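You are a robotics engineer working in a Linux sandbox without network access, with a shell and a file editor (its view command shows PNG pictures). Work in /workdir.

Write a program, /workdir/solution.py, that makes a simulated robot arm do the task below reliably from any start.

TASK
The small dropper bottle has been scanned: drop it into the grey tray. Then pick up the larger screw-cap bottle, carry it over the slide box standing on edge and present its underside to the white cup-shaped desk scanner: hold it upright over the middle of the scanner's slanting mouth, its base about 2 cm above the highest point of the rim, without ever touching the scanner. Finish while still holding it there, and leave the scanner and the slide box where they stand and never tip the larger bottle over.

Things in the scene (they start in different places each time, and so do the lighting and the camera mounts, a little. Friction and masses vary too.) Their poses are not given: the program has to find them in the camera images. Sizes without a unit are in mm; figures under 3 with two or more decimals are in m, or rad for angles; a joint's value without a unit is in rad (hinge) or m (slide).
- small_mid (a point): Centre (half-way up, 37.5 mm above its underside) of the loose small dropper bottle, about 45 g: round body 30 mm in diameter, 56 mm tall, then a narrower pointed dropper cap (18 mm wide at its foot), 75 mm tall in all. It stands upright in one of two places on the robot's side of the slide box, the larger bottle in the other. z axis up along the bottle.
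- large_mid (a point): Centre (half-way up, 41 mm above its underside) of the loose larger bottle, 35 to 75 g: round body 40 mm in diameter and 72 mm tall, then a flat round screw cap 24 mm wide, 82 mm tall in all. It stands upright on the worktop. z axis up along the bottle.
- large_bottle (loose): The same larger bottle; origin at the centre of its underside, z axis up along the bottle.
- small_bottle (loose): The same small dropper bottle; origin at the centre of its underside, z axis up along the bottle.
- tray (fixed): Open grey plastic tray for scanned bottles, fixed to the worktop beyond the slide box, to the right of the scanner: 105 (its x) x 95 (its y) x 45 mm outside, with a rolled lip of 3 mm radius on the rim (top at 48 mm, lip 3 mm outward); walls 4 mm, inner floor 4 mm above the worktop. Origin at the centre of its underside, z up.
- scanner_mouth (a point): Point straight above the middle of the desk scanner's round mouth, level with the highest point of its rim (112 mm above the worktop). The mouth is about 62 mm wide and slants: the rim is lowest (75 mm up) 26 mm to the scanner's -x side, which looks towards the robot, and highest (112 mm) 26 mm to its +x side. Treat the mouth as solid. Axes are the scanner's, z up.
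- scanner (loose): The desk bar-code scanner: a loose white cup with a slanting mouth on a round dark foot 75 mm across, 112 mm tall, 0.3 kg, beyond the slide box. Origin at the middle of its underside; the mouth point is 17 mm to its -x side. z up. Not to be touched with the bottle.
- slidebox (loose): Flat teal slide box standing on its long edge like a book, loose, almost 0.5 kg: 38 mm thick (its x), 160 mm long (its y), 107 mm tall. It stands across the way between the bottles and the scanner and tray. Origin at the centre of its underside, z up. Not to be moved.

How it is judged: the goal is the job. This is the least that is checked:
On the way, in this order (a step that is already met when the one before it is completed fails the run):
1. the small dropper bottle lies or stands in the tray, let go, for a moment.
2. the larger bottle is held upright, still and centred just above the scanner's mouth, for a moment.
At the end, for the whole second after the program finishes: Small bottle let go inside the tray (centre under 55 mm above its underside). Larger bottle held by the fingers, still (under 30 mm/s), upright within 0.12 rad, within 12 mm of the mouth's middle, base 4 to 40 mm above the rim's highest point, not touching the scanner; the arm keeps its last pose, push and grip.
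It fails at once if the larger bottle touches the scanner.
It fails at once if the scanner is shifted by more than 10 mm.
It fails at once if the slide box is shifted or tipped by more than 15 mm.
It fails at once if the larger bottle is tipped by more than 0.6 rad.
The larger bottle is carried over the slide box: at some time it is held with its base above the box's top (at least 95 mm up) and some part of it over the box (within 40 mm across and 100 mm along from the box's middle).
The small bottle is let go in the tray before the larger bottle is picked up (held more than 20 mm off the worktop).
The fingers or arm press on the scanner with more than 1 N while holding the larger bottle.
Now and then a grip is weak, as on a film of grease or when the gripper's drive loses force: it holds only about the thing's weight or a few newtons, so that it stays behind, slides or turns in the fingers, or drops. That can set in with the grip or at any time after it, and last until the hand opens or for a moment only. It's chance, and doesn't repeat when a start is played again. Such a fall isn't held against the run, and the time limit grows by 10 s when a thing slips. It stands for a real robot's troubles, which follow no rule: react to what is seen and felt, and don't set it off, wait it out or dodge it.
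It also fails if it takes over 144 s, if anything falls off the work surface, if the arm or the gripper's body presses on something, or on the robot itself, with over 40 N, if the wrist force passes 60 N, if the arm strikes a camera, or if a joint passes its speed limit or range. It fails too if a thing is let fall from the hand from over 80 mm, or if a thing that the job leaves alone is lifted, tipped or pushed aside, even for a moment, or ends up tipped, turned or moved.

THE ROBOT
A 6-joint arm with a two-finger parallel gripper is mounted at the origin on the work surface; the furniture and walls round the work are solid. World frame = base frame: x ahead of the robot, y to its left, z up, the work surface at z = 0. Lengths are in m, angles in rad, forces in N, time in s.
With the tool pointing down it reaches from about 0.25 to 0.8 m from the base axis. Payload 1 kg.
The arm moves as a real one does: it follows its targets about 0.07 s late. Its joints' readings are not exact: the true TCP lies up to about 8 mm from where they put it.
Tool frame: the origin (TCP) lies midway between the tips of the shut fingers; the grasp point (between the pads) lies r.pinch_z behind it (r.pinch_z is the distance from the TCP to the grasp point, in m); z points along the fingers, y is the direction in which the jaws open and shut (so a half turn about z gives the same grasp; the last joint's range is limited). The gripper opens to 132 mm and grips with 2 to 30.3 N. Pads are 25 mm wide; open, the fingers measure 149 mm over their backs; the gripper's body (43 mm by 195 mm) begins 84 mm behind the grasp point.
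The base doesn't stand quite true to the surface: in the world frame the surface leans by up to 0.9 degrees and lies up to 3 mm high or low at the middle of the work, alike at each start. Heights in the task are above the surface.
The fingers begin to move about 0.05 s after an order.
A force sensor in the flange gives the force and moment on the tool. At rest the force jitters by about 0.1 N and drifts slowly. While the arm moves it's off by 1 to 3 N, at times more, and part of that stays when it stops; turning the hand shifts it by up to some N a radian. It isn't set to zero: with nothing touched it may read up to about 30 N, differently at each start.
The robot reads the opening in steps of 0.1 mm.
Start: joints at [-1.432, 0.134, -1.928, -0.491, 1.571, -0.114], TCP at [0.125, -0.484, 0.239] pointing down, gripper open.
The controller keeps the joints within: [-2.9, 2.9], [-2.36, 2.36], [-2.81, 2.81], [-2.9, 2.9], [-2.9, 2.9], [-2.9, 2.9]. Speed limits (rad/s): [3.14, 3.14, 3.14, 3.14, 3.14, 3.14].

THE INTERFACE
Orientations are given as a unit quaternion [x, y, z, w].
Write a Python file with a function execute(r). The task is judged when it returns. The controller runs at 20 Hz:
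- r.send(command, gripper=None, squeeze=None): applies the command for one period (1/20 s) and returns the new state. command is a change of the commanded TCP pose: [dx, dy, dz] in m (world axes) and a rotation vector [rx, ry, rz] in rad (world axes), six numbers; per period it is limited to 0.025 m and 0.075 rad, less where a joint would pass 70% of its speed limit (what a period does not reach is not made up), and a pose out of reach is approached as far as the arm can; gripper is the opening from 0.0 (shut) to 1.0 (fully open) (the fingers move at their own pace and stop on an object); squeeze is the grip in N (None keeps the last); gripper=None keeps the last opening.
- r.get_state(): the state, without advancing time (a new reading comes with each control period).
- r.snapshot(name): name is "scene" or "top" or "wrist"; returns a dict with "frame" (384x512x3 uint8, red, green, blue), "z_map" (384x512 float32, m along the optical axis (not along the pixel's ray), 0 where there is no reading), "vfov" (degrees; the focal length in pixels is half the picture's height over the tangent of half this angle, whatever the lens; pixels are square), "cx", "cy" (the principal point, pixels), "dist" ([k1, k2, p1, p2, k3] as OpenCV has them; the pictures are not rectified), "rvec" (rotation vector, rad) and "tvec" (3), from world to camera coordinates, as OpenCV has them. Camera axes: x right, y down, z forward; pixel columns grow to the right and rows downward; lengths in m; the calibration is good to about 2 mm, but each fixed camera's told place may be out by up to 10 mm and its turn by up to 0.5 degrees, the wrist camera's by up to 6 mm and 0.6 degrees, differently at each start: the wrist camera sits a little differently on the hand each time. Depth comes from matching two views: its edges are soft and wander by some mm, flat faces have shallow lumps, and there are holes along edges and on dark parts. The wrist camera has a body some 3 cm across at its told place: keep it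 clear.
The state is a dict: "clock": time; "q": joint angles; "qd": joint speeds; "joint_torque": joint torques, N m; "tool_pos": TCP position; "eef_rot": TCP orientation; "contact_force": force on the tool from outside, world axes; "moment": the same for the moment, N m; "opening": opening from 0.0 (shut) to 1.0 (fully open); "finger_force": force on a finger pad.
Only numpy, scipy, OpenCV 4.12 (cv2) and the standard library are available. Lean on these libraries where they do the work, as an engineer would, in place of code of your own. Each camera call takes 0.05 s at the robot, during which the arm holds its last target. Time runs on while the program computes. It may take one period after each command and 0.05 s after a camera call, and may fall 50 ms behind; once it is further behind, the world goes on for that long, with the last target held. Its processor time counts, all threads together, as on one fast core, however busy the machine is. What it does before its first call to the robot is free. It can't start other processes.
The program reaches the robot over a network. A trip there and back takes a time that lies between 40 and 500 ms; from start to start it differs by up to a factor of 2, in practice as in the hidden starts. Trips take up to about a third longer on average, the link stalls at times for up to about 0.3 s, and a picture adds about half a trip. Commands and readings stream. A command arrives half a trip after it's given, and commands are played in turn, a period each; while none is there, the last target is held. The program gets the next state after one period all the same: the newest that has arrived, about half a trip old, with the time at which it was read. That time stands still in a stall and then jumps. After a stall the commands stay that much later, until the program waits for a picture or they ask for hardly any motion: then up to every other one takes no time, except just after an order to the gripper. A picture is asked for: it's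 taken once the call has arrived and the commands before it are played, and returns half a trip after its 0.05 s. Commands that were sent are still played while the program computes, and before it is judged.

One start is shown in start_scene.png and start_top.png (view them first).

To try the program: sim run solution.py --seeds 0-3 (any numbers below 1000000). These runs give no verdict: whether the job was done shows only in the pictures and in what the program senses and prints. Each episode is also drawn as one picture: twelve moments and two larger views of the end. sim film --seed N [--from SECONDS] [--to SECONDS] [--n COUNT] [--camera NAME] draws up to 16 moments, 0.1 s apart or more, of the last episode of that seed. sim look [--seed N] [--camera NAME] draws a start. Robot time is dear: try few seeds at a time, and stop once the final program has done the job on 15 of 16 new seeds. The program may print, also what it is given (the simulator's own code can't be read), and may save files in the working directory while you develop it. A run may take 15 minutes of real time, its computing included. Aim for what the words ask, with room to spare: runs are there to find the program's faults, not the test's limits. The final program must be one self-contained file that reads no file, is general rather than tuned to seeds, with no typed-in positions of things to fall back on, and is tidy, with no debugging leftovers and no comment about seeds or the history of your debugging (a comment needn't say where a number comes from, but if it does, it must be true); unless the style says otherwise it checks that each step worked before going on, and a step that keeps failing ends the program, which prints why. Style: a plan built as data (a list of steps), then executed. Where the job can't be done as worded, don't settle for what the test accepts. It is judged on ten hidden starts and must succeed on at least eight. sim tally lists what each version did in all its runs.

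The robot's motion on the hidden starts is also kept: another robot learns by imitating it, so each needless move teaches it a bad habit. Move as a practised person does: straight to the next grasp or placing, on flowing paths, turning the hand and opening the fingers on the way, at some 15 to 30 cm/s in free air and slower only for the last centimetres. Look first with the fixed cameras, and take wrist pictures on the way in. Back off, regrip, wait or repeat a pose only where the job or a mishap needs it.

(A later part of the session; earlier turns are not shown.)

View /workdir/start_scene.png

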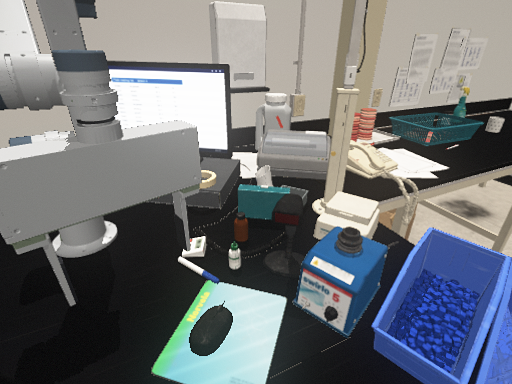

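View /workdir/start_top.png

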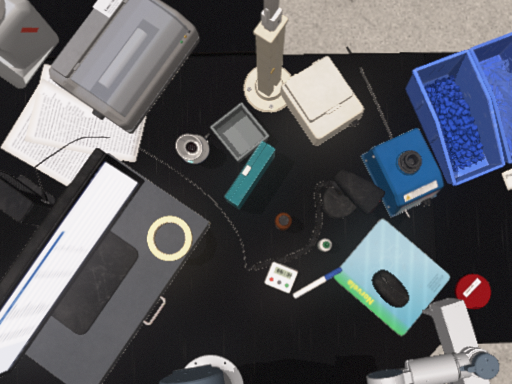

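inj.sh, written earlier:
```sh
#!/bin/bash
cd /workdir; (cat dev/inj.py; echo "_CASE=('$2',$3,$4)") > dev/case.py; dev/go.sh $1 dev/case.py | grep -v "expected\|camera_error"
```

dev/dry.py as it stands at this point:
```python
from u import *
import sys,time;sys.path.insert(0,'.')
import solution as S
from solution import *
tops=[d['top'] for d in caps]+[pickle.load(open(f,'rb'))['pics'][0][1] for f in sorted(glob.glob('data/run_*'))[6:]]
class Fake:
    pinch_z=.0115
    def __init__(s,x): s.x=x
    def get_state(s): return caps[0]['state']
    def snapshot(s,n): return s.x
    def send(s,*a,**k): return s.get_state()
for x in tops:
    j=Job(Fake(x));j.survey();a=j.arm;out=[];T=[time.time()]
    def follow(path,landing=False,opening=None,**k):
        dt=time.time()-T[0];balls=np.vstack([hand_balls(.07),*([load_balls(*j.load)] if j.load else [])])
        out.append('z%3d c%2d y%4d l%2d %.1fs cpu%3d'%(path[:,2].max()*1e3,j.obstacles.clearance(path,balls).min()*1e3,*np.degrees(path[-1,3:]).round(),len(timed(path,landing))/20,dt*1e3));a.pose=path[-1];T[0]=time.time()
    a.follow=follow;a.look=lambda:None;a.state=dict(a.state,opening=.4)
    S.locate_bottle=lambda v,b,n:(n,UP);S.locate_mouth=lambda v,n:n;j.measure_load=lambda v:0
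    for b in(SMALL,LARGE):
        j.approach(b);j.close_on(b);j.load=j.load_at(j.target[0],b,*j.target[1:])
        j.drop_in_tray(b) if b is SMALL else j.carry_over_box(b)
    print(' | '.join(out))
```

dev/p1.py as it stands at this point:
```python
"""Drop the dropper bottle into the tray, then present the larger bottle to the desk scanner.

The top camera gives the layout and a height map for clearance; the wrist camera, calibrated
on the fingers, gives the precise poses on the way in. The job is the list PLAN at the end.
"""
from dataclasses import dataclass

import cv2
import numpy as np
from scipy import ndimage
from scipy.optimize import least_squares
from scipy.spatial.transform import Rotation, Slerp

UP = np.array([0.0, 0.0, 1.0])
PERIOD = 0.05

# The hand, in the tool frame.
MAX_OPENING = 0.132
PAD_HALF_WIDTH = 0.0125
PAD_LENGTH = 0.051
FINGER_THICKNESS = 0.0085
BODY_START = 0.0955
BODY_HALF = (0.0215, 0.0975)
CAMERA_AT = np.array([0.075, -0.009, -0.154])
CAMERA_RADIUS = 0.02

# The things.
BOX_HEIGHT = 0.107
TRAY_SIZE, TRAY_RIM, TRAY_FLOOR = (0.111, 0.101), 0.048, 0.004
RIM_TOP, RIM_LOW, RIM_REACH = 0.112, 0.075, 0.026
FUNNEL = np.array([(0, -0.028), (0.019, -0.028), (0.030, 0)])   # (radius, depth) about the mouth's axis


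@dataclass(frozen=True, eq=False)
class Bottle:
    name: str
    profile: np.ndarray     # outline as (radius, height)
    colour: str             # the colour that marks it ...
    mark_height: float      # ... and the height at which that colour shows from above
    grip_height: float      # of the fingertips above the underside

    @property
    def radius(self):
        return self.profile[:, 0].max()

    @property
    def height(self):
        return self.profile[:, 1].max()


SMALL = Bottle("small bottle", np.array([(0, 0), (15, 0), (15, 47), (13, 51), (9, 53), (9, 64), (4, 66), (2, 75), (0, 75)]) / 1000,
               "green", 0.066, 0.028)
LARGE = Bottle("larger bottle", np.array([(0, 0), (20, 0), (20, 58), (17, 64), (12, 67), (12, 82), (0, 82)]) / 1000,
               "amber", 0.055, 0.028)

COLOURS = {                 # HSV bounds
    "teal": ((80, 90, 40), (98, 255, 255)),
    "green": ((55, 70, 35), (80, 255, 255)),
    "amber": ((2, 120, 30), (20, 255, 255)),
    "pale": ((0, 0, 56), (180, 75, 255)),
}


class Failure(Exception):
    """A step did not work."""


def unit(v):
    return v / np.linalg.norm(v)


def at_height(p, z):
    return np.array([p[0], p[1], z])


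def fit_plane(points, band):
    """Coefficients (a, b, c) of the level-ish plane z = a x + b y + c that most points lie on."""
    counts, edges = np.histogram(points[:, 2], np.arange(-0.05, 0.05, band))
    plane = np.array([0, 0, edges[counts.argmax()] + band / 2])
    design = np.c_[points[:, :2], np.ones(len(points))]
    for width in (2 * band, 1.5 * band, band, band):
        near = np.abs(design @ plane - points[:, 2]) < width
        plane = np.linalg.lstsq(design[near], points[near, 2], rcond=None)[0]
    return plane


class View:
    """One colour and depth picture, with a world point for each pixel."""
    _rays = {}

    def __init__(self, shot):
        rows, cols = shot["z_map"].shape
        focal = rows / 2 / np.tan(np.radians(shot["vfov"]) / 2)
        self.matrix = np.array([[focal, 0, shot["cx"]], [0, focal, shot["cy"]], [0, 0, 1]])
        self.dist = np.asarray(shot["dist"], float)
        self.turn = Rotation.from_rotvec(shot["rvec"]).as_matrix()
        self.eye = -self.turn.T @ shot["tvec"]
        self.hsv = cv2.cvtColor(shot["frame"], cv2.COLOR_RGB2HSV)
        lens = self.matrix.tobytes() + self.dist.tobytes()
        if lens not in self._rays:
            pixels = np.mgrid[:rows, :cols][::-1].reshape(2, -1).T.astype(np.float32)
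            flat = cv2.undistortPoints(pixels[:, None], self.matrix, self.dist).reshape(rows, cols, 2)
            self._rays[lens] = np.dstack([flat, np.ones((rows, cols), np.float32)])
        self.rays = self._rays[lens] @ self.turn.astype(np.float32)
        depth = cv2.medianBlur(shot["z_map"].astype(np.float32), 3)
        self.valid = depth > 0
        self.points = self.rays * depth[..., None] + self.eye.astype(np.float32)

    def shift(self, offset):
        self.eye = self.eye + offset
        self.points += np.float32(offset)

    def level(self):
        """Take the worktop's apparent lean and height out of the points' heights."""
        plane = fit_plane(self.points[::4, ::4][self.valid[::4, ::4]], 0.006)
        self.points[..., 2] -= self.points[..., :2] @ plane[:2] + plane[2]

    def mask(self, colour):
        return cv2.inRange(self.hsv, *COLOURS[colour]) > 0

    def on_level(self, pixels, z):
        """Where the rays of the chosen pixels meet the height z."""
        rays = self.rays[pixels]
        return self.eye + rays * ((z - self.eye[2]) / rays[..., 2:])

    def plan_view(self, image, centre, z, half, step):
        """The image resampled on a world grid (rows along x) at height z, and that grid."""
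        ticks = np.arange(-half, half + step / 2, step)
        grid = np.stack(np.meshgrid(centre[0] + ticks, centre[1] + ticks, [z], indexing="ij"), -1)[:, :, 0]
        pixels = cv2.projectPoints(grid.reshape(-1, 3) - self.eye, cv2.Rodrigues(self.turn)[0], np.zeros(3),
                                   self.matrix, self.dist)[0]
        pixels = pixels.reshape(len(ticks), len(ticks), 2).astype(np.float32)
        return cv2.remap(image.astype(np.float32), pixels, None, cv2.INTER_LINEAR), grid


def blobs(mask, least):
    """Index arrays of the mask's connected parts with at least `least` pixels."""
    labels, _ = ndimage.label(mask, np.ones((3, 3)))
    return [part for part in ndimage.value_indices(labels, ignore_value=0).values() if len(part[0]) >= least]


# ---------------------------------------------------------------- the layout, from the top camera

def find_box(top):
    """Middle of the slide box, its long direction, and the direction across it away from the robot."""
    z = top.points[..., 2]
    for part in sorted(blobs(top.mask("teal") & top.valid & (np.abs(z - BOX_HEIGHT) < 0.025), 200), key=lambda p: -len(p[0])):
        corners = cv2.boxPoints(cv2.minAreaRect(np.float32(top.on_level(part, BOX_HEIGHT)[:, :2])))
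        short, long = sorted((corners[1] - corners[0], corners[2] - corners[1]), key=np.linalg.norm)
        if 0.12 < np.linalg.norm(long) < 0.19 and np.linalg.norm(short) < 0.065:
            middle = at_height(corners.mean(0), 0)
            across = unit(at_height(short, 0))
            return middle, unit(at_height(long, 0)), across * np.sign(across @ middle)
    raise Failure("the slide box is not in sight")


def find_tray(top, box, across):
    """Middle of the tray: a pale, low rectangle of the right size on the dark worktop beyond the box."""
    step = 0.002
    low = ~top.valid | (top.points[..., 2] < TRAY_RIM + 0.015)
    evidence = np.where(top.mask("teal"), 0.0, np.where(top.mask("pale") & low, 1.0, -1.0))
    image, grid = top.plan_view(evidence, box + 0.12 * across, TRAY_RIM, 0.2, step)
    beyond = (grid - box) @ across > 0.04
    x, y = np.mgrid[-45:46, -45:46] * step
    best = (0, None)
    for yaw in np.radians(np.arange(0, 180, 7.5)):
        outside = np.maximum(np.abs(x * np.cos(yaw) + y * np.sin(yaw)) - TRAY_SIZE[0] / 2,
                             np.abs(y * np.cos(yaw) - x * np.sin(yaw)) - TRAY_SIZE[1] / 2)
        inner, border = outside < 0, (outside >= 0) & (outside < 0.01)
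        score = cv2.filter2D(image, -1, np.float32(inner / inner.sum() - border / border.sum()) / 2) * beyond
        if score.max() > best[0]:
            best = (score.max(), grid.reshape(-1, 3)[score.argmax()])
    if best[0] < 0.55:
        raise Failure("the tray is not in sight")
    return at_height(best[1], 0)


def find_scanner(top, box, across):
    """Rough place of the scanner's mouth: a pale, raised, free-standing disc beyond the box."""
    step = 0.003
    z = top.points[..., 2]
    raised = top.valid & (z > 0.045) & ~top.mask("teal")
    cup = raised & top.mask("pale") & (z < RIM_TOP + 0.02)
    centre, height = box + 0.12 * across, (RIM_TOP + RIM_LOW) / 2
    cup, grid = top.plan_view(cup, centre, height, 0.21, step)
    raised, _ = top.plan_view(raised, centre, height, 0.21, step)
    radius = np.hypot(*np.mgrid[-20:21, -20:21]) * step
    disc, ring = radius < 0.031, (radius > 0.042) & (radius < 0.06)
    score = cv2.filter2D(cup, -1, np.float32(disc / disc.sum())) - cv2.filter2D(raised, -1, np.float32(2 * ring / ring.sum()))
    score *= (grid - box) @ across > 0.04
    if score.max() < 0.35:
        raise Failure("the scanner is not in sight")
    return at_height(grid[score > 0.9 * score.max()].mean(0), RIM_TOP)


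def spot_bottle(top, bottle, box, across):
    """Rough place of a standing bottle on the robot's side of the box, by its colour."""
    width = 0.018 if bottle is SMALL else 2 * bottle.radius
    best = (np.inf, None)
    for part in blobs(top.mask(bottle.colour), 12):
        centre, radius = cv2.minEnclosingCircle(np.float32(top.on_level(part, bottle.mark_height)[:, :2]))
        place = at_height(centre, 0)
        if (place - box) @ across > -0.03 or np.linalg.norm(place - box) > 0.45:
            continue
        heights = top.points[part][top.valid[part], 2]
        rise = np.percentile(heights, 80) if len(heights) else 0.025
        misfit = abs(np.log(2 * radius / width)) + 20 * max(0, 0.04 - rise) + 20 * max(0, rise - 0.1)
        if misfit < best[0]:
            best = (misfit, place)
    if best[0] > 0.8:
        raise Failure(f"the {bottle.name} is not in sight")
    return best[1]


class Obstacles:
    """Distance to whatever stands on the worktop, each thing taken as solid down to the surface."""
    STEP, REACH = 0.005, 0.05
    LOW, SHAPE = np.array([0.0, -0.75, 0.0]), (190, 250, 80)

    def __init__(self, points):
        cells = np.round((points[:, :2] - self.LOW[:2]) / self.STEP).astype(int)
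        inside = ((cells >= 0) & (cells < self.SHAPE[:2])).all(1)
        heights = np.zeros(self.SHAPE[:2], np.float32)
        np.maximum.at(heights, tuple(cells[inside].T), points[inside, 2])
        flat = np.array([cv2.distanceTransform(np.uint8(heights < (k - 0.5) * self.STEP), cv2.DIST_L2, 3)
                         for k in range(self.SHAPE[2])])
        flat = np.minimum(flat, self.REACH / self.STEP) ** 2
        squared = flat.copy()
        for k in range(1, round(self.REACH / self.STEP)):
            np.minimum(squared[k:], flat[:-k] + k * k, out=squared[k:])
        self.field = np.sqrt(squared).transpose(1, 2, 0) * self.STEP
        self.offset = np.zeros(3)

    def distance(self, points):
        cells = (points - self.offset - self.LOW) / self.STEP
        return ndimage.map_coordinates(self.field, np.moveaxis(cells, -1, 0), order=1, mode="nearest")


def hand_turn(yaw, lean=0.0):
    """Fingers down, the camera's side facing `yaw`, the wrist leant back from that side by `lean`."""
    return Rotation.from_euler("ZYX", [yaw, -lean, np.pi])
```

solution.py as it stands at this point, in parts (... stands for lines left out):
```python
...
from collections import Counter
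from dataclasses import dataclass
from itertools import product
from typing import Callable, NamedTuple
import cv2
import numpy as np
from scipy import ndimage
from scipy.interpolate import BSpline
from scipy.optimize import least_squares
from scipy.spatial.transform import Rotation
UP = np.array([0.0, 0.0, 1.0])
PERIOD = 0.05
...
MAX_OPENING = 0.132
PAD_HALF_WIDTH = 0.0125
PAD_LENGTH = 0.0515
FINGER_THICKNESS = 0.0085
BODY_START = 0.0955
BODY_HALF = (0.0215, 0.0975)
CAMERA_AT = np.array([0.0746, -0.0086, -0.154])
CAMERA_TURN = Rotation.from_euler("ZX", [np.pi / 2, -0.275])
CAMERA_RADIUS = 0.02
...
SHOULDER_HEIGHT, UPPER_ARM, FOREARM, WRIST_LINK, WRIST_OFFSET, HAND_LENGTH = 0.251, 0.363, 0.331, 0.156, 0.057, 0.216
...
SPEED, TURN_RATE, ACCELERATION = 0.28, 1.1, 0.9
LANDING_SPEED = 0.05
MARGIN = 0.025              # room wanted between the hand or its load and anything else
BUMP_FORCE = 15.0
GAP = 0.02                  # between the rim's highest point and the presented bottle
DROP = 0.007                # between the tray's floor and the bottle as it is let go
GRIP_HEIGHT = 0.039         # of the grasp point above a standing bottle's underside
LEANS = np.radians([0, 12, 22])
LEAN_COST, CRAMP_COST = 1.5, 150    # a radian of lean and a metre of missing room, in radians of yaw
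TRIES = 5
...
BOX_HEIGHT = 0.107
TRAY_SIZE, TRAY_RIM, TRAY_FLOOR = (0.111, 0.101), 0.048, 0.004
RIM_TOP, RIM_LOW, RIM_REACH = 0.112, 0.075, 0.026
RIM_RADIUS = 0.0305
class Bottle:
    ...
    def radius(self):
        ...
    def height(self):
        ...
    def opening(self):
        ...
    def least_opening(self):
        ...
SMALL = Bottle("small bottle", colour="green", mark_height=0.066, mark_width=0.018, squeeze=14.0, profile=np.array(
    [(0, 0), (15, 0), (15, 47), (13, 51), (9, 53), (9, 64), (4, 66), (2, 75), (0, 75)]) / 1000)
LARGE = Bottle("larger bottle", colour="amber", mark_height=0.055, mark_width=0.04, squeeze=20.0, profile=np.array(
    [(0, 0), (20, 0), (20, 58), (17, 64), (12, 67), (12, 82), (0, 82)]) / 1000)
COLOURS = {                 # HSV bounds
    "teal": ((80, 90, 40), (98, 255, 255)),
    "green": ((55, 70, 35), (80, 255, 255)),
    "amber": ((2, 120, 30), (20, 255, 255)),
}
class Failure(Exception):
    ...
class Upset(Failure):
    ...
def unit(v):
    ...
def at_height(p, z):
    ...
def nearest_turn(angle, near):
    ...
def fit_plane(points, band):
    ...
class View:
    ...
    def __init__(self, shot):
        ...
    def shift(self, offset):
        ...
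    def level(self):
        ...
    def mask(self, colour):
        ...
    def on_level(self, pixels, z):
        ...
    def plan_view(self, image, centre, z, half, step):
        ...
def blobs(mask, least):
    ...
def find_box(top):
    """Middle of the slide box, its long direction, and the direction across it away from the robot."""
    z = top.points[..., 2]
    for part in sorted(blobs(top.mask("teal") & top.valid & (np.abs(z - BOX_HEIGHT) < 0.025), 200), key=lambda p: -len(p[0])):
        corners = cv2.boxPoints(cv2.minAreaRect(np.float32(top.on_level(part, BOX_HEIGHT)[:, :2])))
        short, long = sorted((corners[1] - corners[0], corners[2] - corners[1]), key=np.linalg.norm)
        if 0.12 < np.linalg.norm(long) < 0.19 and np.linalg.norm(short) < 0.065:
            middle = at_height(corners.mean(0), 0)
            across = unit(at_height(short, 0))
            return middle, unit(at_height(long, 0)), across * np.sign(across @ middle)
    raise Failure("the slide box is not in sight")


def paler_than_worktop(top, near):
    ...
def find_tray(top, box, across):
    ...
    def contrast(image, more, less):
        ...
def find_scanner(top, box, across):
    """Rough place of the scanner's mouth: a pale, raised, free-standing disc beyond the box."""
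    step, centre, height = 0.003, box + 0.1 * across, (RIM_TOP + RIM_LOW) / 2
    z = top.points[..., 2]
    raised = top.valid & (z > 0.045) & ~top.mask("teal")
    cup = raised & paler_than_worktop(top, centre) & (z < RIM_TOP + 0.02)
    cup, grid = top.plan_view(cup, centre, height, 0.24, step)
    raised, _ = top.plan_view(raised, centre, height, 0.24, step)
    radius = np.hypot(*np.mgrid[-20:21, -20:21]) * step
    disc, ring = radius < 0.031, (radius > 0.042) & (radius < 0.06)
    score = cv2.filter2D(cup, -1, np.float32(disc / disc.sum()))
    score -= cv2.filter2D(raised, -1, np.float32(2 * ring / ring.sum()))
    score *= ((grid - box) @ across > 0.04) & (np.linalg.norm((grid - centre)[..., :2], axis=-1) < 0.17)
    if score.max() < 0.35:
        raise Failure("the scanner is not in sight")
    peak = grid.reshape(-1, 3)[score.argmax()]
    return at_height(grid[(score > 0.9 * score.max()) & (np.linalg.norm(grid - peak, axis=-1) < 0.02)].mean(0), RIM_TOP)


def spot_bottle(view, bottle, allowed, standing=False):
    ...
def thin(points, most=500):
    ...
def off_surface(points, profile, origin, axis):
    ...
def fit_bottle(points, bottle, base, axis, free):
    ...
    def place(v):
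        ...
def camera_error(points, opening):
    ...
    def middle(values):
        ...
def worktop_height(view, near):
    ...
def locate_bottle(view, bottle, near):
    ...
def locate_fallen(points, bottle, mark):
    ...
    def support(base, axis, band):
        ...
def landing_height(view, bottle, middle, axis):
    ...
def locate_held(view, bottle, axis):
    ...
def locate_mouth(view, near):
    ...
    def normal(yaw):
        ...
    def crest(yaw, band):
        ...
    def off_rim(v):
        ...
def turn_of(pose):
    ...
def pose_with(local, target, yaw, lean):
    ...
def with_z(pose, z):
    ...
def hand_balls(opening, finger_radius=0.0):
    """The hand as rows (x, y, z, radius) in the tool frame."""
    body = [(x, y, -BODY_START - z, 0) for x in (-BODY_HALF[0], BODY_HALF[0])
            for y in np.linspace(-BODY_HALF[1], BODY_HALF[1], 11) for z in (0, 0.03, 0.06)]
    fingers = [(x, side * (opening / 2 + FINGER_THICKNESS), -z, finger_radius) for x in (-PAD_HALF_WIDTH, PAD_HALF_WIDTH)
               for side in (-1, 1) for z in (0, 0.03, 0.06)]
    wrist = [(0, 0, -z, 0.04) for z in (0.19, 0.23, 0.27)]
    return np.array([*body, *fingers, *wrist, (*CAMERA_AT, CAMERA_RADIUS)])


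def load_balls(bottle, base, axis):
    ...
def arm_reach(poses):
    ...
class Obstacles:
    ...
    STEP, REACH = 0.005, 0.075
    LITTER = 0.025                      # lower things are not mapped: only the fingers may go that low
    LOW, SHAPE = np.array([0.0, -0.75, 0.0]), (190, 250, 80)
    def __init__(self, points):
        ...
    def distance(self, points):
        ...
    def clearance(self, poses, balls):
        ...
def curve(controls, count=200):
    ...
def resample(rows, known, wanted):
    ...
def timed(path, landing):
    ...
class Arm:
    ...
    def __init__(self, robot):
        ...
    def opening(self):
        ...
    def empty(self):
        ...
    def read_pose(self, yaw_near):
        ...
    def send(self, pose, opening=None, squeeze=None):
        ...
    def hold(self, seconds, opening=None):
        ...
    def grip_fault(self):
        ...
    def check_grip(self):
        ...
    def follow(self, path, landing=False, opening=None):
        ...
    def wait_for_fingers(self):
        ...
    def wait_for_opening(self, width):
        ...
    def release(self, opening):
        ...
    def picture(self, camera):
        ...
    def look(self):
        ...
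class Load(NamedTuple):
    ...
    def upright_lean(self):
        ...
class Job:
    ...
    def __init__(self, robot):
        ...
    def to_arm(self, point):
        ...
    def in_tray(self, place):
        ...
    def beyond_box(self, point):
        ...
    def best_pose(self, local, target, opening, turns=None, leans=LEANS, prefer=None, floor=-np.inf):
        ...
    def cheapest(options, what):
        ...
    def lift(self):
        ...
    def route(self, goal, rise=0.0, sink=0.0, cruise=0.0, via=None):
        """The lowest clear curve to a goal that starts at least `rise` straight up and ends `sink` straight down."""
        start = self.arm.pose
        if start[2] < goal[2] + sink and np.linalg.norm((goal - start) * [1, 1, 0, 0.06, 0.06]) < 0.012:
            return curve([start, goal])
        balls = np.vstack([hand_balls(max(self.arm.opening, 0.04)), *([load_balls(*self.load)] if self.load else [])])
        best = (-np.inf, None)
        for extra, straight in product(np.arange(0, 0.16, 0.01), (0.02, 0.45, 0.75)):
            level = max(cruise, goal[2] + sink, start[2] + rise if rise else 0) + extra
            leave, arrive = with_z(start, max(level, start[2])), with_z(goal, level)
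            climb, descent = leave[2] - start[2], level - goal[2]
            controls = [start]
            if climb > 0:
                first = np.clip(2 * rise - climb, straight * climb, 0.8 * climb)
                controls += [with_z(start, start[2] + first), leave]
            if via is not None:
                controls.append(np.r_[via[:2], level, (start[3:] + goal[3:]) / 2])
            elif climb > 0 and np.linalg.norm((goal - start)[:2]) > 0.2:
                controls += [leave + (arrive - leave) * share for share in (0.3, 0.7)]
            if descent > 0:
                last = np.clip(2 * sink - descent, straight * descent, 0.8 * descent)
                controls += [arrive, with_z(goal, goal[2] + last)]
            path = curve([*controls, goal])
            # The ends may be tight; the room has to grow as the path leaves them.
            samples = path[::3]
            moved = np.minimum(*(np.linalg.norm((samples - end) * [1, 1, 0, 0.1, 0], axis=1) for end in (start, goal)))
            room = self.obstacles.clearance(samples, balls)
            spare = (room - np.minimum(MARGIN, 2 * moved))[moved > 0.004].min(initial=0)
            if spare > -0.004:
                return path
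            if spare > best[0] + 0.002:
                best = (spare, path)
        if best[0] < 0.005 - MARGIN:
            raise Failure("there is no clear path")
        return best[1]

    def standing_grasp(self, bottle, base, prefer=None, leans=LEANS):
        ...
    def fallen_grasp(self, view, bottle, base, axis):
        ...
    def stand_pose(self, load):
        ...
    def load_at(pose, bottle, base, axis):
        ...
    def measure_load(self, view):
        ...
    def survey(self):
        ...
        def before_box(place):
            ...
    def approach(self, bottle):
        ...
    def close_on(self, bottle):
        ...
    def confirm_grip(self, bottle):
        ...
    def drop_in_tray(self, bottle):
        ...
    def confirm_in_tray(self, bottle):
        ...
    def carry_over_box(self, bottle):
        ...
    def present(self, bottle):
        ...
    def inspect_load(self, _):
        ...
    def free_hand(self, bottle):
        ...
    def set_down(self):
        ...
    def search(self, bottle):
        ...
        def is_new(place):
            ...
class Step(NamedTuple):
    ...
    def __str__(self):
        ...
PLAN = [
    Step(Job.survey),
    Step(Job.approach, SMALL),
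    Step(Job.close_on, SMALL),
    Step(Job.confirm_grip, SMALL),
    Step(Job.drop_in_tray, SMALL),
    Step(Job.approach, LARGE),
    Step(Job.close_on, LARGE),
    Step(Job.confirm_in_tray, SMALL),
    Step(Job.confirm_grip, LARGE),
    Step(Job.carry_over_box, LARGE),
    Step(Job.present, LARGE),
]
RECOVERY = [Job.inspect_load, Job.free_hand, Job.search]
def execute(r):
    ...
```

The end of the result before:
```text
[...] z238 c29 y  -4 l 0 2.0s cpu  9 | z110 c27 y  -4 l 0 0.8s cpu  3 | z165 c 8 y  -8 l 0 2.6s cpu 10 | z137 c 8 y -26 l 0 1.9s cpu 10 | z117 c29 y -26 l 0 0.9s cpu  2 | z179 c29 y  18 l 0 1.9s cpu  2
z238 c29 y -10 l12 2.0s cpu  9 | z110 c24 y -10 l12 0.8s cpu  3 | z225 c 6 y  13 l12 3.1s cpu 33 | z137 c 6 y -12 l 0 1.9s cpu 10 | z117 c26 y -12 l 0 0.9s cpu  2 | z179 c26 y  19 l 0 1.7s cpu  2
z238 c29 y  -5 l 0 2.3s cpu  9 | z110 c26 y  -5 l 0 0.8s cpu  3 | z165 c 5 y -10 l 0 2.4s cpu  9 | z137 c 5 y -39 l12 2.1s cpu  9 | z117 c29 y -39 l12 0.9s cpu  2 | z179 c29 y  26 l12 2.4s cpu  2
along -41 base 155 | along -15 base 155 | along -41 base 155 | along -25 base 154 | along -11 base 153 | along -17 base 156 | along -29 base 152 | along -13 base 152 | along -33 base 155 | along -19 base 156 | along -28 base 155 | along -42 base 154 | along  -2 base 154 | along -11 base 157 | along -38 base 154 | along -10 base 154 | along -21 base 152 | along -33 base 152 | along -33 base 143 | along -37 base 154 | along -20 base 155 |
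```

```bash
cd /workdir; python3 - <<'E'
exec(open('dev/ed.py').read())
rep('''    z = top.points[..., 2]
    for part in sorted(blobs(top.mask("teal") & top.valid & (np.abs(z - BOX_HEIGHT) < 0.025), 200), key=lambda p: -len(p[0])):
''','''    lid = top.mask("teal") & top.valid & (np.abs(top.points[..., 2] - BOX_HEIGHT) < 0.025)
    for part in sorted(blobs(lid, 200), key=lambda part: -len(part[0])):
''')
rep('''-z, finger_radius) for x in (-PAD_HALF_WIDTH, PAD_HALF_WIDTH)
               for side''','''-z, finger_radius)
               for x in (-PAD_HALF_WIDTH, PAD_HALF_WIDTH) for side''')
save()
t=s.replace("            if spare > -0.004:","""            if spare <= -0.004 and extra==0:
                k=np.where(moved>.004,room - np.minimum(MARGIN, 2 * moved),1).argmin();pt=samples[k,:3]+turn_of(samples[k]).apply(balls[:,:3]);dd=self.obstacles.distance(pt)-balls[:,3]
                print('   ',straight,round(spare,3),samples[k].round(3),room[k].round(3),balls[dd.argmin()].round(3),pt[dd.argmin()].round(3))
            if spare > -0.004:""")
open('dev/solp.py','w').write(t)
E
sed 's/import solution as S/import solp as S/;s/from solution import/from solp import/' dev/dry.py > dev/dry2.py; python3 dev/dry2.py | cut -c1-150
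```

```text
    0.02 -0.02 [ 0.495 -0.196  0.117 -0.376  0.185] 0.005 [-0.012 -0.075  0.     0.   ] [ 0.511 -0.122  0.115]
    0.45 -0.02 [ 0.495 -0.196  0.117 -0.376  0.185] 0.005 [-0.012 -0.075  0.     0.   ] [ 0.511 -0.122  0.115]
    0.75 -0.02 [ 0.495 -0.196  0.117 -0.376  0.185] 0.005 [-0.012 -0.075  0.     0.   ] [ 0.511 -0.122  0.115]
z238 c29 y -26 l 0 2.1s cpu 15 | z110 c29 y -26 l 0 0.8s cpu  5 | z165 c12 y  -4 l 0 2.5s cpu 16 | z137 c12 y -41 l22 2.3s cpu 20 | z117 c29 y -41 l22
    0.02 -0.019 [ 0.514 -0.141  0.117 -0.175  0.098] 0.006 [-0.012 -0.075  0.     0.   ] [ 0.515 -0.066  0.116]
    0.45 -0.019 [ 0.514 -0.141  0.117 -0.175  0.098] 0.006 [-0.012 -0.075  0.     0.   ] [ 0.515 -0.066  0.116]
    0.75 -0.019 [ 0.514 -0.141  0.117 -0.175  0.098] 0.006 [-0.012 -0.075  0.     0.   ] [ 0.515 -0.066  0.116]
z238 c29 y -38 l12 1.8s cpu 15 | z110 c25 y -38 l12 0.8s cpu  6 | z165 c 9 y   8 l12 2.9s cpu 17 | z137 c 9 y -26 l 0 1.9s cpu 19 | z117 c29 y -26 l 0
    0.02 -0.019 [ 0.503 -0.132  0.117 -0.206  0.093] 0.006 [-0.012 -0.075  0.     0.   ] [ 0.506 -0.056  0.116]
    0.45 -0.019 [ 0.503 -0.132  0.117 -0.206  0.093] 0.006 [-0.012 -0.075  0.     0.   ] [ 0.506 -0.056  0.116]
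    0.75 -0.019 [ 0.503 -0.132  0.117 -0.206  0.093] 0.006 [-0.012 -0.075  0.     0.   ] [ 0.506 -0.056  0.116]
z238 c29 y -37 l12 1.9s cpu 15 | z110 c25 y -37 l12 0.8s cpu  5 | z165 c13 y   3 l12 2.8s cpu 15 | z137 c13 y -24 l 0 1.9s cpu 14 | z117 c29 y -24 l 0
    0.02 -0.018 [ 0.492 -0.119  0.117 -0.214  0.   ] 0.007 [-0.012 -0.075  0.     0.   ] [ 0.496 -0.044  0.117]
    0.45 -0.018 [ 0.492 -0.119  0.117 -0.214  0.   ] 0.007 [-0.012 -0.075  0.     0.   ] [ 0.496 -0.044  0.117]
    0.75 -0.018 [ 0.492 -0.119  0.117 -0.214  0.   ] 0.007 [-0.012 -0.075  0.     0.   ] [ 0.496 -0.044  0.117]
z238 c29 y -20 l 0 1.9s cpu  9 | z110 c25 y -20 l 0 0.8s cpu  3 | z165 c 9 y  -7 l 0 2.7s cpu 10 | z137 c 9 y -17 l 0 1.8s cpu 12 | z117 c26 y -17 l 0
    0.02 -0.018 [ 0.492 -0.141  0.117 -0.159  0.   ] 0.007 [-0.012 -0.075  0.     0.   ] [ 0.491 -0.065  0.117]
    0.45 -0.018 [ 0.492 -0.141  0.117 -0.159  0.   ] 0.007 [-0.012 -0.075  0.     0.   ] [ 0.491 -0.065  0.117]
    0.75 -0.018 [ 0.492 -0.141  0.117 -0.159  0.   ] 0.007 [-0.012 -0.075  0.     0.   ] [ 0.491 -0.065  0.117]
z238 c29 y -15 l 0 1.9s cpu 10 | z110 c24 y -15 l 0 0.8s cpu  3 | z165 c11 y  -9 l 0 2.6s cpu 10 | z137 c11 y  -9 l 0 1.8s cpu 11 | z117 c27 y  -9 l 0
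    0.02 -0.019 [ 0.481 -0.191  0.117 -0.424  0.111] 0.006 [-0.012 -0.075  0.     0.   ] [ 0.5   -0.118  0.116]
    0.45 -0.019 [ 0.481 -0.191  0.117 -0.424  0.111] 0.006 [-0.012 -0.075  0.     0.   ] [ 0.5   -0.118  0.116]
    0.75 -0.019 [ 0.481 -0.191  0.117 -0.424  0.111] 0.006 [-0.012 -0.075  0.     0.   ] [ 0.5   -0.118  0.116]
z238 c29 y -24 l 0 2.1s cpu  9 | z110 c28 y -24 l 0 0.8s cpu  3 | z165 c11 y  -7 l 0 2.4s cpu 10 | z137 c11 y -39 l12 2.2s cpu 12 | z117 c26 y -39 l12
    0.02 -0.004 [ 0.616 -0.098  0.154 -0.272  0.   ] 0.021 [ 0.075 -0.009 -0.154  0.02 ] [ 0.691 -0.11   0.308]
    0.45 -0.004 [ 0.616 -0.098  0.159 -0.272  0.   ] 0.021 [ 0.075 -0.009 -0.154  0.02 ] [ 0.691 -0.11   0.313]
    0.75 -0.004 [ 0.616 -0.098  0.163 -0.272  0.   ] 0.021 [ 0.075 -0.009 -0.154  0.02 ] [ 0.691 -0.11   0.317]
    0.02 -0.018 [ 0.488 -0.136  0.117 -0.336  0.   ] 0.007 [-0.012 -0.075  0.     0.   ] [ 0.5   -0.061  0.117]
    0.45 -0.018 [ 0.488 -0.136  0.117 -0.336  0.   ] 0.007 [-0.012 -0.075  0.     0.   ] [ 0.5   -0.061  0.117]
    0.75 -0.018 [ 0.488 -0.136  0.117 -0.336  0.   ] 0.007 [-0.012 -0.075  0.     0.   ] [ 0.5   -0.061  0.117]
z238 c29 y -68 l 0 1.5s cpu 11 | z110 c25 y -68 l 0 0.8s cpu  4 | z245 c 8 y -13 l 0 3.8s cpu 46 | z137 c 8 y -24 l 0 1.8s cpu 12 | z117 c28 y -24 l 0
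    0.02 -0.019 [ 0.483 -0.193  0.117 -0.43   0.106] 0.006 [-0.012 -0.075  0.     0.   ] [ 0.502 -0.12   0.116]
    0.45 -0.019 [ 0.483 -0.193  0.117 -0.43   0.106] 0.006 [-0.012 -0.075  0.     0.   ] [ 0.502 -0.12   0.116]
    0.75 -0.019 [ 0.483 -0.193  0.117 -0.43   0.106] 0.006 [-0.012 -0.075  0.     0.   ] [ 0.502 -0.12   0.116]
z238 c29 y -26 l 0 2.1s cpu  9 | z110 c25 y -26 l 0 0.8s cpu  4 | z165 c10 y  -8 l 0 2.5s cpu  9 | z137 c10 y -41 l12 2.2s cpu 11 | z117 c29 y -41 l12
    0.02 -0.018 [ 0.491 -0.169  0.117 -0.295  0.   ] 0.007 [-0.012 -0.075  0.     0.   ] [ 0.501 -0.094  0.117]
    0.45 -0.018 [ 0.491 -0.169  0.117 -0.295  0.   ] 0.007 [-0.012 -0.075  0.     0.   ] [ 0.501 -0.094  0.117]
    0.75 -0.018 [ 0.491 -0.169  0.117 -0.295  0.   ] 0.007 [-0.012 -0.075  0.     0.   ] [ 0.501 -0.094  0.117]
z238 c29 y -16 l 0 2.2s cpu  9 | z110 c28 y -16 l 0 0.8s cpu  3 | z165 c 7 y  -3 l 0 2.4s cpu  9 | z137 c 7 y -34 l 0 2.1s cpu 11 | z117 c25 y -34 l 0
    0.02 -0.019 [ 0.496 -0.182  0.117 -0.352  0.106] 0.006 [-0.012 -0.075  0.     0.   ] [ 0.51  -0.108  0.116]
    0.45 -0.019 [ 0.496 -0.182  0.117 -0.352  0.106] 0.006 [-0.012 -0.075  0.     0.   ] [ 0.51  -0.108  0.116]
    0.75 -0.019 [ 0.496 -0.182  0.117 -0.352  0.106] 0.006 [-0.012 -0.075  0.     0.   ] [ 0.51  -0.108  0.116]
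z238 c29 y   1 l 0 2.4s cpu 10 | z110 c28 y   1 l 0 0.8s cpu  3 | z165 c 7 y  -7 l 0 2.4s cpu 10 | z137 c 7 y -33 l12 2.1s cpu 11 | z117 c25 y -33 l12
    0.02 -0.018 [ 0.497 -0.147  0.117 -0.24   0.   ] 0.007 [-0.012 -0.075  0.     0.   ] [ 0.502 -0.072  0.117]
    0.45 -0.018 [ 0.497 -0.147  0.117 -0.24   0.   ] 0.007 [-0.012 -0.075  0.     0.   ] [ 0.502 -0.072  0.117]
    0.75 -0.018 [ 0.497 -0.147  0.117 -0.24   0.   ] 0.007 [-0.012 -0.075  0.     0.   ] [ 0.502 -0.072  0.117]
z238 c29 y -13 l 0 1.9s cpu  9 | z110 c25 y -13 l 0 0.8s cpu  3 | z165 c11 y   2 l 0 2.6s cpu 10 | z137 c11 y -26 l 0 1.9s cpu 12 | z117 c29 y -26 l 0
    0.02 -0.019 [ 0.604 -0.081  0.116 -0.142  0.   ] 0.006 [-0.012  0.075  0.     0.   ] [ 0.581 -0.153  0.116]
    0.45 -0.018 [ 0.604 -0.081  0.116 -0.142  0.   ] 0.007 [-0.012  0.075  0.     0.   ] [ 0.581 -0.153  0.116]
    0.75 -0.018 [ 0.6   -0.082  0.117 -0.147  0.   ] 0.007 [-0.012  0.075  0.     0.   ] [ 0.577 -0.154  0.117]
z238 c29 y -23 l 0 1.9s cpu  9 | z110 c27 y -23 l 0 0.8s cpu  3 | z165 c 7 y  -6 l 0 2.7s cpu  9 | z137 c 7 y -24 l 0 1.9s cpu 11 | z117 c27 y -24 l 0
    0.02 -0.019 [ 0.47  -0.183  0.117 -0.416  0.106] 0.006 [-0.012 -0.075  0.     0.   ] [ 0.489 -0.11   0.116]
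    0.45 -0.019 [ 0.47  -0.183  0.117 -0.416  0.106] 0.006 [-0.012 -0.075  0.     0.   ] [ 0.489 -0.11   0.116]
    0.75 -0.019 [ 0.47  -0.183  0.117 -0.416  0.106] 0.006 [-0.012 -0.075  0.     0.   ] [ 0.489 -0.11   0.116]
z238 c29 y -26 l 0 2.1s cpu  9 | z110 c29 y -26 l 0 0.8s cpu  3 | z165 c12 y  -7 l 0 2.4s cpu 10 | z137 c12 y -40 l12 2.2s cpu 11 | z117 c29 y -40 l12
    0.02 -0.02 [ 0.5   -0.183  0.117 -0.346  0.176] 0.005 [-0.012 -0.075  0.     0.   ] [ 0.514 -0.108  0.115]
    0.45 -0.02 [ 0.5   -0.183  0.117 -0.346  0.176] 0.005 [-0.012 -0.075  0.     0.   ] [ 0.514 -0.108  0.115]
    0.75 -0.02 [ 0.5   -0.183  0.117 -0.346  0.176] 0.005 [-0.012 -0.075  0.     0.   ] [ 0.514 -0.108  0.115]
z238 c29 y -23 l 0 2.2s cpu  9 | z110 c29 y -23 l 0 0.8s cpu  3 | z165 c11 y  -3 l 0 2.4s cpu 10 | z207 c11 y -40 l22 2.7s cpu 34 | z117 c29 y -40 l22
    0.02 -0.019 [ 0.523 -0.116  0.117 -0.058  0.113] 0.006 [-0.012 -0.075  0.     0.   ] [ 0.515 -0.04   0.116]
    0.45 -0.019 [ 0.523 -0.116  0.117 -0.058  0.113] 0.006 [-0.012 -0.075  0.     0.   ] [ 0.515 -0.04   0.116]
    0.75 -0.019 [ 0.523 -0.116  0.117 -0.058  0.113] 0.006 [-0.012 -0.075  0.     0.   ] [ 0.515 -0.04   0.116]
z238 c29 y -36 l12 1.9s cpu  9 | z110 c27 y -36 l12 0.8s cpu  4 | z165 c 8 y  14 l12 2.9s cpu 10 | z137 c 8 y -23 l 0 2.0s cpu 11 | z117 c29 y -23 l 0
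    0.02 -0.021 [ 0.603 -0.095  0.11  -0.414  0.008] 0.004 [-0.012  0.075  0.     0.   ] [ 0.562 -0.158  0.11 ]
    0.45 -0.02 [ 0.603 -0.095  0.112 -0.414  0.008] 0.005 [-0.012  0.075  0.     0.   ] [ 0.562 -0.158  0.112]
    0.75 -0.019 [ 0.481 -0.189  0.117 -0.558  0.101] 0.006 [-0.012 -0.075  0.     0.   ] [ 0.51  -0.119  0.116]
z238 c29 y -15 l 0 2.2s cpu  9 | z110 c25 y -15 l 0 0.8s cpu  3 | z165 c 9 y -23 l 0 2.4s cpu 10 | z137 c 9 y -42 l12 2.2s cpu 12 | z117 c29 y -42 l12
    0.02 -0.009 [ 0.395 -0.253  0.165 -0.023  0.   ] 0.016 [0.012 0.075 0.    0.   ] [ 0.406 -0.327  0.165]
    0.45 -0.009 [ 0.395 -0.253  0.165 -0.023  0.   ] 0.016 [0.012 0.075 0.    0.   ] [ 0.406 -0.327  0.165]
    0.75 -0.009 [ 0.395 -0.253  0.165 -0.023  0.   ] 0.016 [0.012 0.075 0.    0.   ] [ 0.406 -0.327  0.165]
    0.02 -0.018 [ 0.522 -0.126  0.117 -0.265  0.   ] 0.007 [-0.012 -0.075  0.     0.   ] [ 0.529 -0.051  0.117]
    0.45 -0.018 [ 0.522 -0.126  0.117 -0.265  0.   ] 0.007 [-0.012 -0.075  0.     0.   ] [ 0.529 -0.051  0.117]
    0.75 -0.018 [ 0.522 -0.126  0.117 -0.265  0.   ] 0.007 [-0.012 -0.075  0.     0.   ] [ 0.529 -0.051  0.117]
z238 c29 y   0 l 0 2.1s cpu  9 | z110 c25 y   0 l 0 0.8s cpu  4 | z205 c11 y  -6 l 0 3.0s cpu 32 | z137 c11 y -24 l 0 1.8s cpu 11 | z117 c29 y -24 l 0
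    0.02 -0.02 [ 0.486 -0.19   0.117 -0.418  0.185] 0.005 [-0.012 -0.075  0.     0.   ] [ 0.505 -0.117  0.115]
    0.45 -0.02 [ 0.486 -0.19   0.117 -0.418  0.185] 0.005 [-0.012 -0.075  0.     0.   ] [ 0.505 -0.117  0.115]
    0.75 -0.02 [ 0.486 -0.19   0.117 -0.418  0.185] 0.005 [-0.012 -0.075  0.     0.   ] [ 0.505 -0.117  0.115]
z238 c29 y -26 l 0 2.1s cpu  9 | z110 c26 y -26 l 0 0.8s cpu  3 | z165 c 6 y  -7 l 0 2.4s cpu 10 | z137 c 6 y -42 l22 2.3s cpu 12 | z117 c29 y -42 l22
    0.02 -0.018 [ 0.504 -0.138  0.117 -0.297  0.   ] 0.007 [-0.012 -0.075  0.     0.   ] [ 0.514 -0.063  0.117]
    0.45 -0.018 [ 0.504 -0.138  0.117 -0.297  0.   ] 0.007 [-0.012 -0.075  0.     0.   ] [ 0.514 -0.063  0.117]
    0.75 -0.018 [ 0.504 -0.138  0.117 -0.297  0.   ] 0.007 [-0.012 -0.075  0.     0.   ] [ 0.514 -0.063  0.117]
z238 c29 y  -4 l 0 2.0s cpu  9 | z110 c27 y  -4 l 0 0.8s cpu  3 | z165 c 8 y  -8 l 0 2.6s cpu 10 | z137 c 8 y -26 l 0 1.9s cpu 12 | z117 c29 y -26 l 0
    0.02 -0.024 [ 0.426 -0.227  0.166 -0.057  0.209] 0.001 [0.012 0.075 0.    0.   ] [ 0.434 -0.302  0.168]
    0.45 -0.024 [ 0.426 -0.227  0.166 -0.057  0.209] 0.001 [0.012 0.075 0.    0.   ] [ 0.434 -0.302  0.168]
    0.75 -0.024 [ 0.426 -0.227  0.166 -0.057  0.209] 0.001 [0.012 0.075 0.    0.   ] [ 0.434 -0.302  0.168]
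    0.02 -0.019 [ 0.498 -0.118  0.117 -0.     0.098] 0.006 [-0.012 -0.075  0.     0.   ] [ 0.486 -0.043  0.116]
    0.45 -0.019 [ 0.498 -0.118  0.117 -0.     0.098] 0.006 [-0.012 -0.075  0.     0.   ] [ 0.486 -0.043  0.116]
    0.75 -0.019 [ 0.498 -0.118  0.117 -0.     0.098] 0.006 [-0.012 -0.075  0.     0.   ] [ 0.486 -0.043  0.116]
z238 c29 y -10 l12 2.0s cpu  9 | z110 c24 y -10 l12 0.8s cpu  3 | z225 c 6 y  13 l12 3.1s cpu 37 | z137 c 6 y -12 l 0 1.9s cpu 11 | z117 c26 y -12 l 0
    0.02 -0.019 [ 0.464 -0.195  0.117 -0.437  0.111] 0.006 [-0.012 -0.075  0.     0.   ] [ 0.485 -0.122  0.116]
    0.45 -0.019 [ 0.464 -0.195  0.117 -0.437  0.111] 0.006 [-0.012 -0.075  0.     0.   ] [ 0.485 -0.122  0.116]
    0.75 -0.019 [ 0.464 -0.195  0.117 -0.437  0.111] 0.006 [-0.012 -0.075  0.     0.   ] [ 0.485 -0.122  0.116]
z238 c29 y  -5 l 0 2.3s cpu  9 | z110 c26 y  -5 l 0 0.8s cpu  3 | z165 c 5 y -10 l 0 2.4s cpu  9 | z137 c 5 y -39 l12 2.1s cpu 11 | z117 c29 y -39 l12
```

```bash
cd /workdir; python3 - <<'E'
exec(open('dev/ed.py').read())
rep('''        best = (-np.inf, None)
        for extra, straight in product(np.arange(0, 0.16, 0.01), (0.02, 0.45, 0.75)):
''','''        best = (np.inf, None)
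        for extra, straight in product(np.arange(0, 0.16, 0.01), (0.02, 0.45, 0.75)):
            if best[0] <= CLIMB_COST * extra:
                break
''')
rep('''            spare = (room - np.minimum(MARGIN, 2 * moved))[moved > 0.004].min(initial=0)
            if spare > -0.004:
                return path
            if spare > best[0] + 0.002:
                best = (spare, path)
        if best[0] < 0.005 - MARGIN:
''','''            missing = (np.minimum(MARGIN, 2 * moved) - room)[moved > 0.004].max(initial=0)
            cost = max(missing - 0.003, 0) + CLIMB_COST * extra
            if missing < MARGIN - 0.006 and cost < best[0]:
                best = (cost, path)
        if best[1] is None:
''')
rep("TRIES = 5\n","CLIMB_COST = 0.06           # the room that a metre of extra climb has to gain\nTRIES = 5\n")
save()
E
sed -i 's/def send(s,\*a,\*\*k): return s.get_state()/def send(s,*a,**k): return dict(s.get_state(),opening=.33)/' dev/dry.py; python3 dev/dry.py | sed 's/cpu *[0-9]*//g'; sim run solution.py --seeds 100-103
```

```text
z238 c29 y -26 l 0 2.1s  | z110 c29 y -26 l 0 0.8s  | z165 c12 y  -4 l 0 2.5s  | z137 c12 y -41 l22 2.3s  | z117 c29 y -41 l22 0.9s  | z180 c29 y  26 l22 2.5s 
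z238 c29 y -38 l12 1.8s  | z110 c25 y -38 l12 0.8s  | z165 c 9 y   8 l12 2.9s  | z137 c 9 y -26 l 0 1.9s  | z117 c29 y -26 l 0 0.9s  | z179 c29 y  22 l 0 2.0s 
z238 c29 y -37 l12 1.9s  | z110 c25 y -37 l12 0.8s  | z165 c13 y   3 l12 2.8s  | z137 c13 y -24 l 0 1.9s  | z117 c29 y -24 l 0 0.9s  | z179 c29 y  18 l 0 1.9s 
z238 c29 y -20 l 0 1.9s  | z110 c25 y -20 l 0 0.8s  | z165 c 9 y  -7 l 0 2.7s  | z137 c 9 y -17 l 0 1.8s  | z117 c26 y -17 l 0 0.9s  | z179 c26 y  16 l 0 1.8s 
z238 c29 y -15 l 0 1.9s  | z110 c24 y -15 l 0 0.8s  | z165 c11 y  -9 l 0 2.6s  | z137 c11 y  -9 l 0 1.8s  | z117 c27 y  -9 l 0 0.9s  | z179 c27 y  24 l 0 1.9s 
z238 c29 y -24 l 0 2.1s  | z110 c28 y -24 l 0 0.8s  | z165 c11 y  -7 l 0 2.4s  | z137 c11 y -39 l12 2.2s  | z117 c26 y -39 l12 0.9s  | z179 c26 y  29 l12 2.5s 
z238 c29 y -68 l 0 1.5s  | z110 c25 y -68 l 0 0.8s  | z165 c 8 y -13 l 0 3.0s  | z137 c 8 y -24 l 0 1.8s  | z117 c28 y -24 l 0 0.9s  | z179 c28 y  13 l 0 1.8s 
z238 c29 y -26 l 0 2.1s  | z110 c25 y -26 l 0 0.8s  | z165 c10 y  -8 l 0 2.5s  | z137 c10 y -41 l12 2.2s  | z117 c29 y -41 l12 0.9s  | z179 c29 y  25 l12 2.5s 
z238 c29 y -16 l 0 2.2s  | z110 c28 y -16 l 0 0.8s  | z165 c 7 y  -3 l 0 2.4s  | z137 c 7 y -34 l 0 2.1s  | z117 c25 y -34 l 0 0.9s  | z179 c25 y  22 l 0 2.3s 
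z238 c29 y   1 l 0 2.4s  | z110 c28 y   1 l 0 0.8s  | z165 c 7 y  -7 l 0 2.4s  | z137 c 7 y -33 l12 2.1s  | z117 c25 y -33 l12 0.9s  | z179 c25 y  25 l12 2.4s 
z238 c29 y -13 l 0 1.9s  | z110 c25 y -13 l 0 0.8s  | z165 c11 y   2 l 0 2.6s  | z137 c11 y -26 l 0 1.9s  | z117 c29 y -26 l 0 0.9s  | z179 c29 y  22 l 0 2.0s 
z238 c29 y -23 l 0 1.9s  | z110 c27 y -23 l 0 0.8s  | z165 c 7 y  -6 l 0 2.7s  | z137 c 7 y -24 l 0 1.9s  | z117 c27 y -24 l 0 0.9s  | z179 c27 y  15 l 0 1.9s 
z238 c29 y -26 l 0 2.1s  | z110 c29 y -26 l 0 0.8s  | z165 c12 y  -7 l 0 2.4s  | z137 c12 y -40 l12 2.2s  | z117 c29 y -40 l12 0.9s  | z179 c29 y  25 l12 2.5s 
z238 c29 y -23 l 0 2.2s  | z110 c29 y -23 l 0 0.8s  | z165 c11 y  -3 l 0 2.4s  | z137 c11 y -40 l22 2.2s  | z117 c29 y -40 l22 0.9s  | z180 c29 y  29 l22 2.6s 
z238 c29 y -36 l12 1.9s  | z110 c27 y -36 l12 0.8s  | z165 c 8 y  14 l12 2.9s  | z137 c 8 y -23 l 0 2.0s  | z117 c29 y -23 l 0 0.9s  | z179 c29 y  19 l 0 1.9s 
z238 c29 y -15 l 0 2.2s  | z110 c25 y -15 l 0 0.8s  | z165 c 9 y -23 l 0 2.4s  | z137 c 9 y -42 l12 2.1s  | z117 c29 y -42 l12 0.9s  | z179 c29 y  25 l12 2.5s 
z238 c29 y   0 l 0 2.1s  | z110 c25 y   0 l 0 0.8s  | z165 c11 y  -6 l 0 2.8s  | z137 c11 y -24 l 0 1.8s  | z117 c29 y -24 l 0 0.9s  | z179 c29 y  22 l 0 1.9s 
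z238 c29 y -26 l 0 2.1s  | z110 c26 y -26 l 0 0.8s  | z165 c 6 y  -7 l 0 2.4s  | z137 c 6 y -42 l22 2.3s  | z117 c29 y -42 l22 0.9s  | z180 c29 y  30 l22 2.6s 
z238 c29 y  -4 l 0 2.0s  | z110 c27 y  -4 l 0 0.8s  | z165 c 8 y  -8 l 0 2.6s  | z137 c 8 y -26 l 0 1.9s  | z117 c29 y -26 l 0 0.9s  | z179 c29 y  18 l 0 1.9s 
z238 c29 y -10 l12 2.0s  | z110 c24 y -10 l12 0.8s  | z165 c 6 y  13 l12 2.7s  | z137 c 6 y -12 l 0 1.9s  | z117 c26 y -12 l 0 0.9s  | z179 c26 y  19 l 0 1.7s 
z238 c29 y  -5 l 0 2.3s  | z110 c26 y  -5 l 0 0.8s  | z165 c 5 y -10 l 0 2.4s  | z137 c 5 y -39 l12 2.1s  | z117 c29 y -39 l12 0.9s  | z179 c29 y  26 l12 2.4s 
seed 100: ran (18.68 s, 0.46 s of it while the program computed)
  peaks (forces smoothed over 0.04 s; joint_speed as a share of its limit): {'wrist_N': 2.53, 'joint_speed': 0.38}
  printed:
    presented: 1.8 mm off the middle, 20 mm above the rim, tilted 0.02 rad
seed 101: ran (17.12 s, 0.24 s of it while the program computed)
  peaks (forces smoothed over 0.04 s; joint_speed as a share of its limit): {'wrist_N': 2.24, 'joint_speed': 0.37}
  printed:
    presented: 0.3 mm off the middle, 21 mm above the rim, tilted 0.01 rad
seed 102: ran (18.37 s, 0.35 s of it while the program computed)
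  peaks (forces smoothed over 0.04 s; joint_speed as a share of its limit): {'wrist_N': 1.87, 'joint_speed': 0.38}
  printed:
    presented: 1.4 mm off the middle, 20 mm above the rim, tilted 0.03 rad
seed 103: ran (18.43 s, 0.35 s of it while the program computed)
  peaks (forces smoothed over 0.04 s; joint_speed as a share of its limit): {'wrist_N': 2.76, 'joint_speed': 0.36}
  printed:
    presented: 0.5 mm off the middle, 21 mm above the rim, tilted 0.01 rad
seed 100 drawn, picture: /workdir/pics/film_32_100.png
seed 101 drawn, picture: /workdir/pics/film_32_101.png
seed 102 drawn, picture: /workdir/pics/film_32_102.png
seed 103 drawn, picture: /workdir/pics/film_32_103.png
4 run
```

```bash
cd /workdir; dev/inj.sh 26 larger 17 4; dev/inj.sh 27 small 15 4; dev/inj.sh 28 larger 13 1
```

```text
seed 26: ran (32.24 s, 1.27 s of it while the program computed)
  peaks (forces smoothed over 0.04 s; joint_speed as a share of its limit): {'wrist_N': 1.87, 'joint_speed': 0.34}
  printed:
       3.23 locate_bottle ([0.325, -0.302, -0.0048], [0.0, 0.0, 1.0])
       4.93 grasp [0.325, -0.302, 0.0227] [-73.   0.] w 29.7 f 14.0
       7.98 release [0.6193, -0.0892, 0.0337] [-8.  0.]
      10.88 locate_bottle ([0.3906, -0.1946, -0.0042], [0.0, 0.0, 1.0])
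      12.62 grasp [0.3906, -0.1946, 0.0233] [-26.   0.] w 39.6 f 20.0
      INJECT 13.4583 [ 0.416 -0.165  0.168 -0.36   0.   ]
    carry over box (larger bottle): the grip has weakened to 4.6 N
      17.73 locate_bottle ([0.4428, -0.1915, 0.0165], [0.0084, -0.9998, -0.0176])
      18.53 locate_bottle ([0.4434, -0.1911, 0.0165], [-0.002, -0.9998, -0.0189])
    approach (larger bottle): there is no room for the hand at the fallen larger bottle
      20.49 locate_bottle ([0.4436, -0.1912, 0.0166], [-0.0172, -0.9997, -0.0182])
      21.33 locate_bottle ([0.4434, -0.1912, 0.0166], [-0.0044, -0.9998, -0.0202])
    approach (larger bottle): there is no room for the hand at the fallen larger bottle
      23.20 locate_bottle ([0.4437, -0.1926, 0.0169], [-0.0237, -0.9994, -0.0237])
      24.03 locate_bottle ([0.4443, -0.1917, 0.0166], [-0.0335, -0.9993, -0.017])
    approach (larger bottle): there is no room for the hand at the fallen larger bottle
      25.82 locate_bottle ([0.4436, -0.1916, 0.0167], [-0.0158, -0.9997, -0.0208])
      26.66 locate_bottle ([0.4437, -0.1905, 0.0166], [-0.0173, -0.9998, -0.014])
    approach (larger bottle): there is no room for the hand at the fallen larger bottle
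      28.40 locate_bottle ([0.4435, -0.1919, 0.0167], [-0.0193, -0.9996, -0.0208])
      29.23 locate_bottle ([0.4446, -0.191, 0.0164], [-0.0445, -0.9989, -0.0119])
    approach (larger bottle): there is no room for the hand at the fallen larger bottle
    giving up: approach (larger bottle) failed 5 times
      end 29.2 20653776278 offset [0.0071, -0.0091, -0.0048] scanner [0.5865, 0.0274, 0.1072] pose [-27.   0.]
seed 26 drawn, picture: /workdir/pics/film_33_26.png
1 run
seed 27: ran (41.77 s, 0.24 s of it while the program computed)
  peaks (forces smoothed over 0.04 s; joint_speed as a share of its limit): {'wrist_N': 1.33, 'joint_speed': 0.35}
  printed:
       3.62 locate_bottle ([0.3519, -0.3015, -0.0035], [0.0, 0.0, 1.0])
       5.42 grasp [0.3541, -0.3023, 0.0243] [-20.  12.] w 29.7 f 14.0
      INJECT 6.1083 [ 0.368 -0.291  0.151 -0.308  0.209]
    drop in tray (small bottle): the grip has weakened to 0.0 N
    approach (small bottle): the wrist camera does not see the small bottle
    approach (small bottle): the wrist camera does not see the small bottle
    approach (small bottle): the wrist camera does not see the small bottle
    approach (small bottle): the wrist camera does not see the small bottle
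    approach (small bottle): the wrist camera does not see the small bottle
    giving up: approach (small bottle) failed 5 times
      end 38.6 20689986390 offset [-0.011, -0.0012, -0.0035] scanner [0.5595, 0.0427, 0.1085] pose [-43.  -0.]
seed 27 drawn, picture: /workdir/pics/film_34_27.png
1 run
seed 28: ran (21.17 s, 0.41 s of it while the program computed)
  peaks (forces smoothed over 0.04 s; joint_speed as a share of its limit): {'wrist_N': 1.32, 'joint_speed': 0.36}
  printed:
       3.17 locate_bottle ([0.36, -0.2833, -0.0037], [0.0, 0.0, 1.0])
       4.82 grasp [0.3619, -0.2847, 0.024] [-36.  12.] w 29.7 f 14.0
       7.72 release [0.6246, -0.0764, 0.035] [18. 12.]
      10.68 locate_bottle ([0.3896, -0.1935, -0.0033], [0.0, 0.0, 1.0])
      12.26 grasp [0.3896, -0.1935, 0.0242] [-27.   0.] w 39.6 f 20.0
      INJECT 12.8583 [ 0.393 -0.189  0.134 -0.45   0.   ]
    carry over box (larger bottle): the grip has weakened to 2.1 N
      14.05 locate_held ([0.0008, 0.0009, 0.029], [-0.0106, -0.0102, -0.9999])
    carry over box (larger bottle): the grip has weakened to 5.7 N
      15.32 locate_held ([0.0004, 0.0011, 0.0356], [-0.0106, -0.0116, -0.9999])
      16.78 locate_held ([0.0004, 0.001, 0.0356], [-0.0109, -0.011, -0.9999])
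      16.89 locate_mouth [0.5931, 0.032, 0.112]
      18.57 locate_held ([0.0006, 0.001, 0.0356], [-0.0141, -0.0106, -0.9998])
    presented: 0.7 mm off the middle, 20 mm above the rim, tilted 0.02 rad
      end 18.6 20715602994 offset [-0.0022, -0.0157, -0.0037] scanner [0.5873, 0.0387, 0.1083] pose [32.  0.]
seed 28 drawn, picture: /workdir/pics/film_35_28.png
1 run
```

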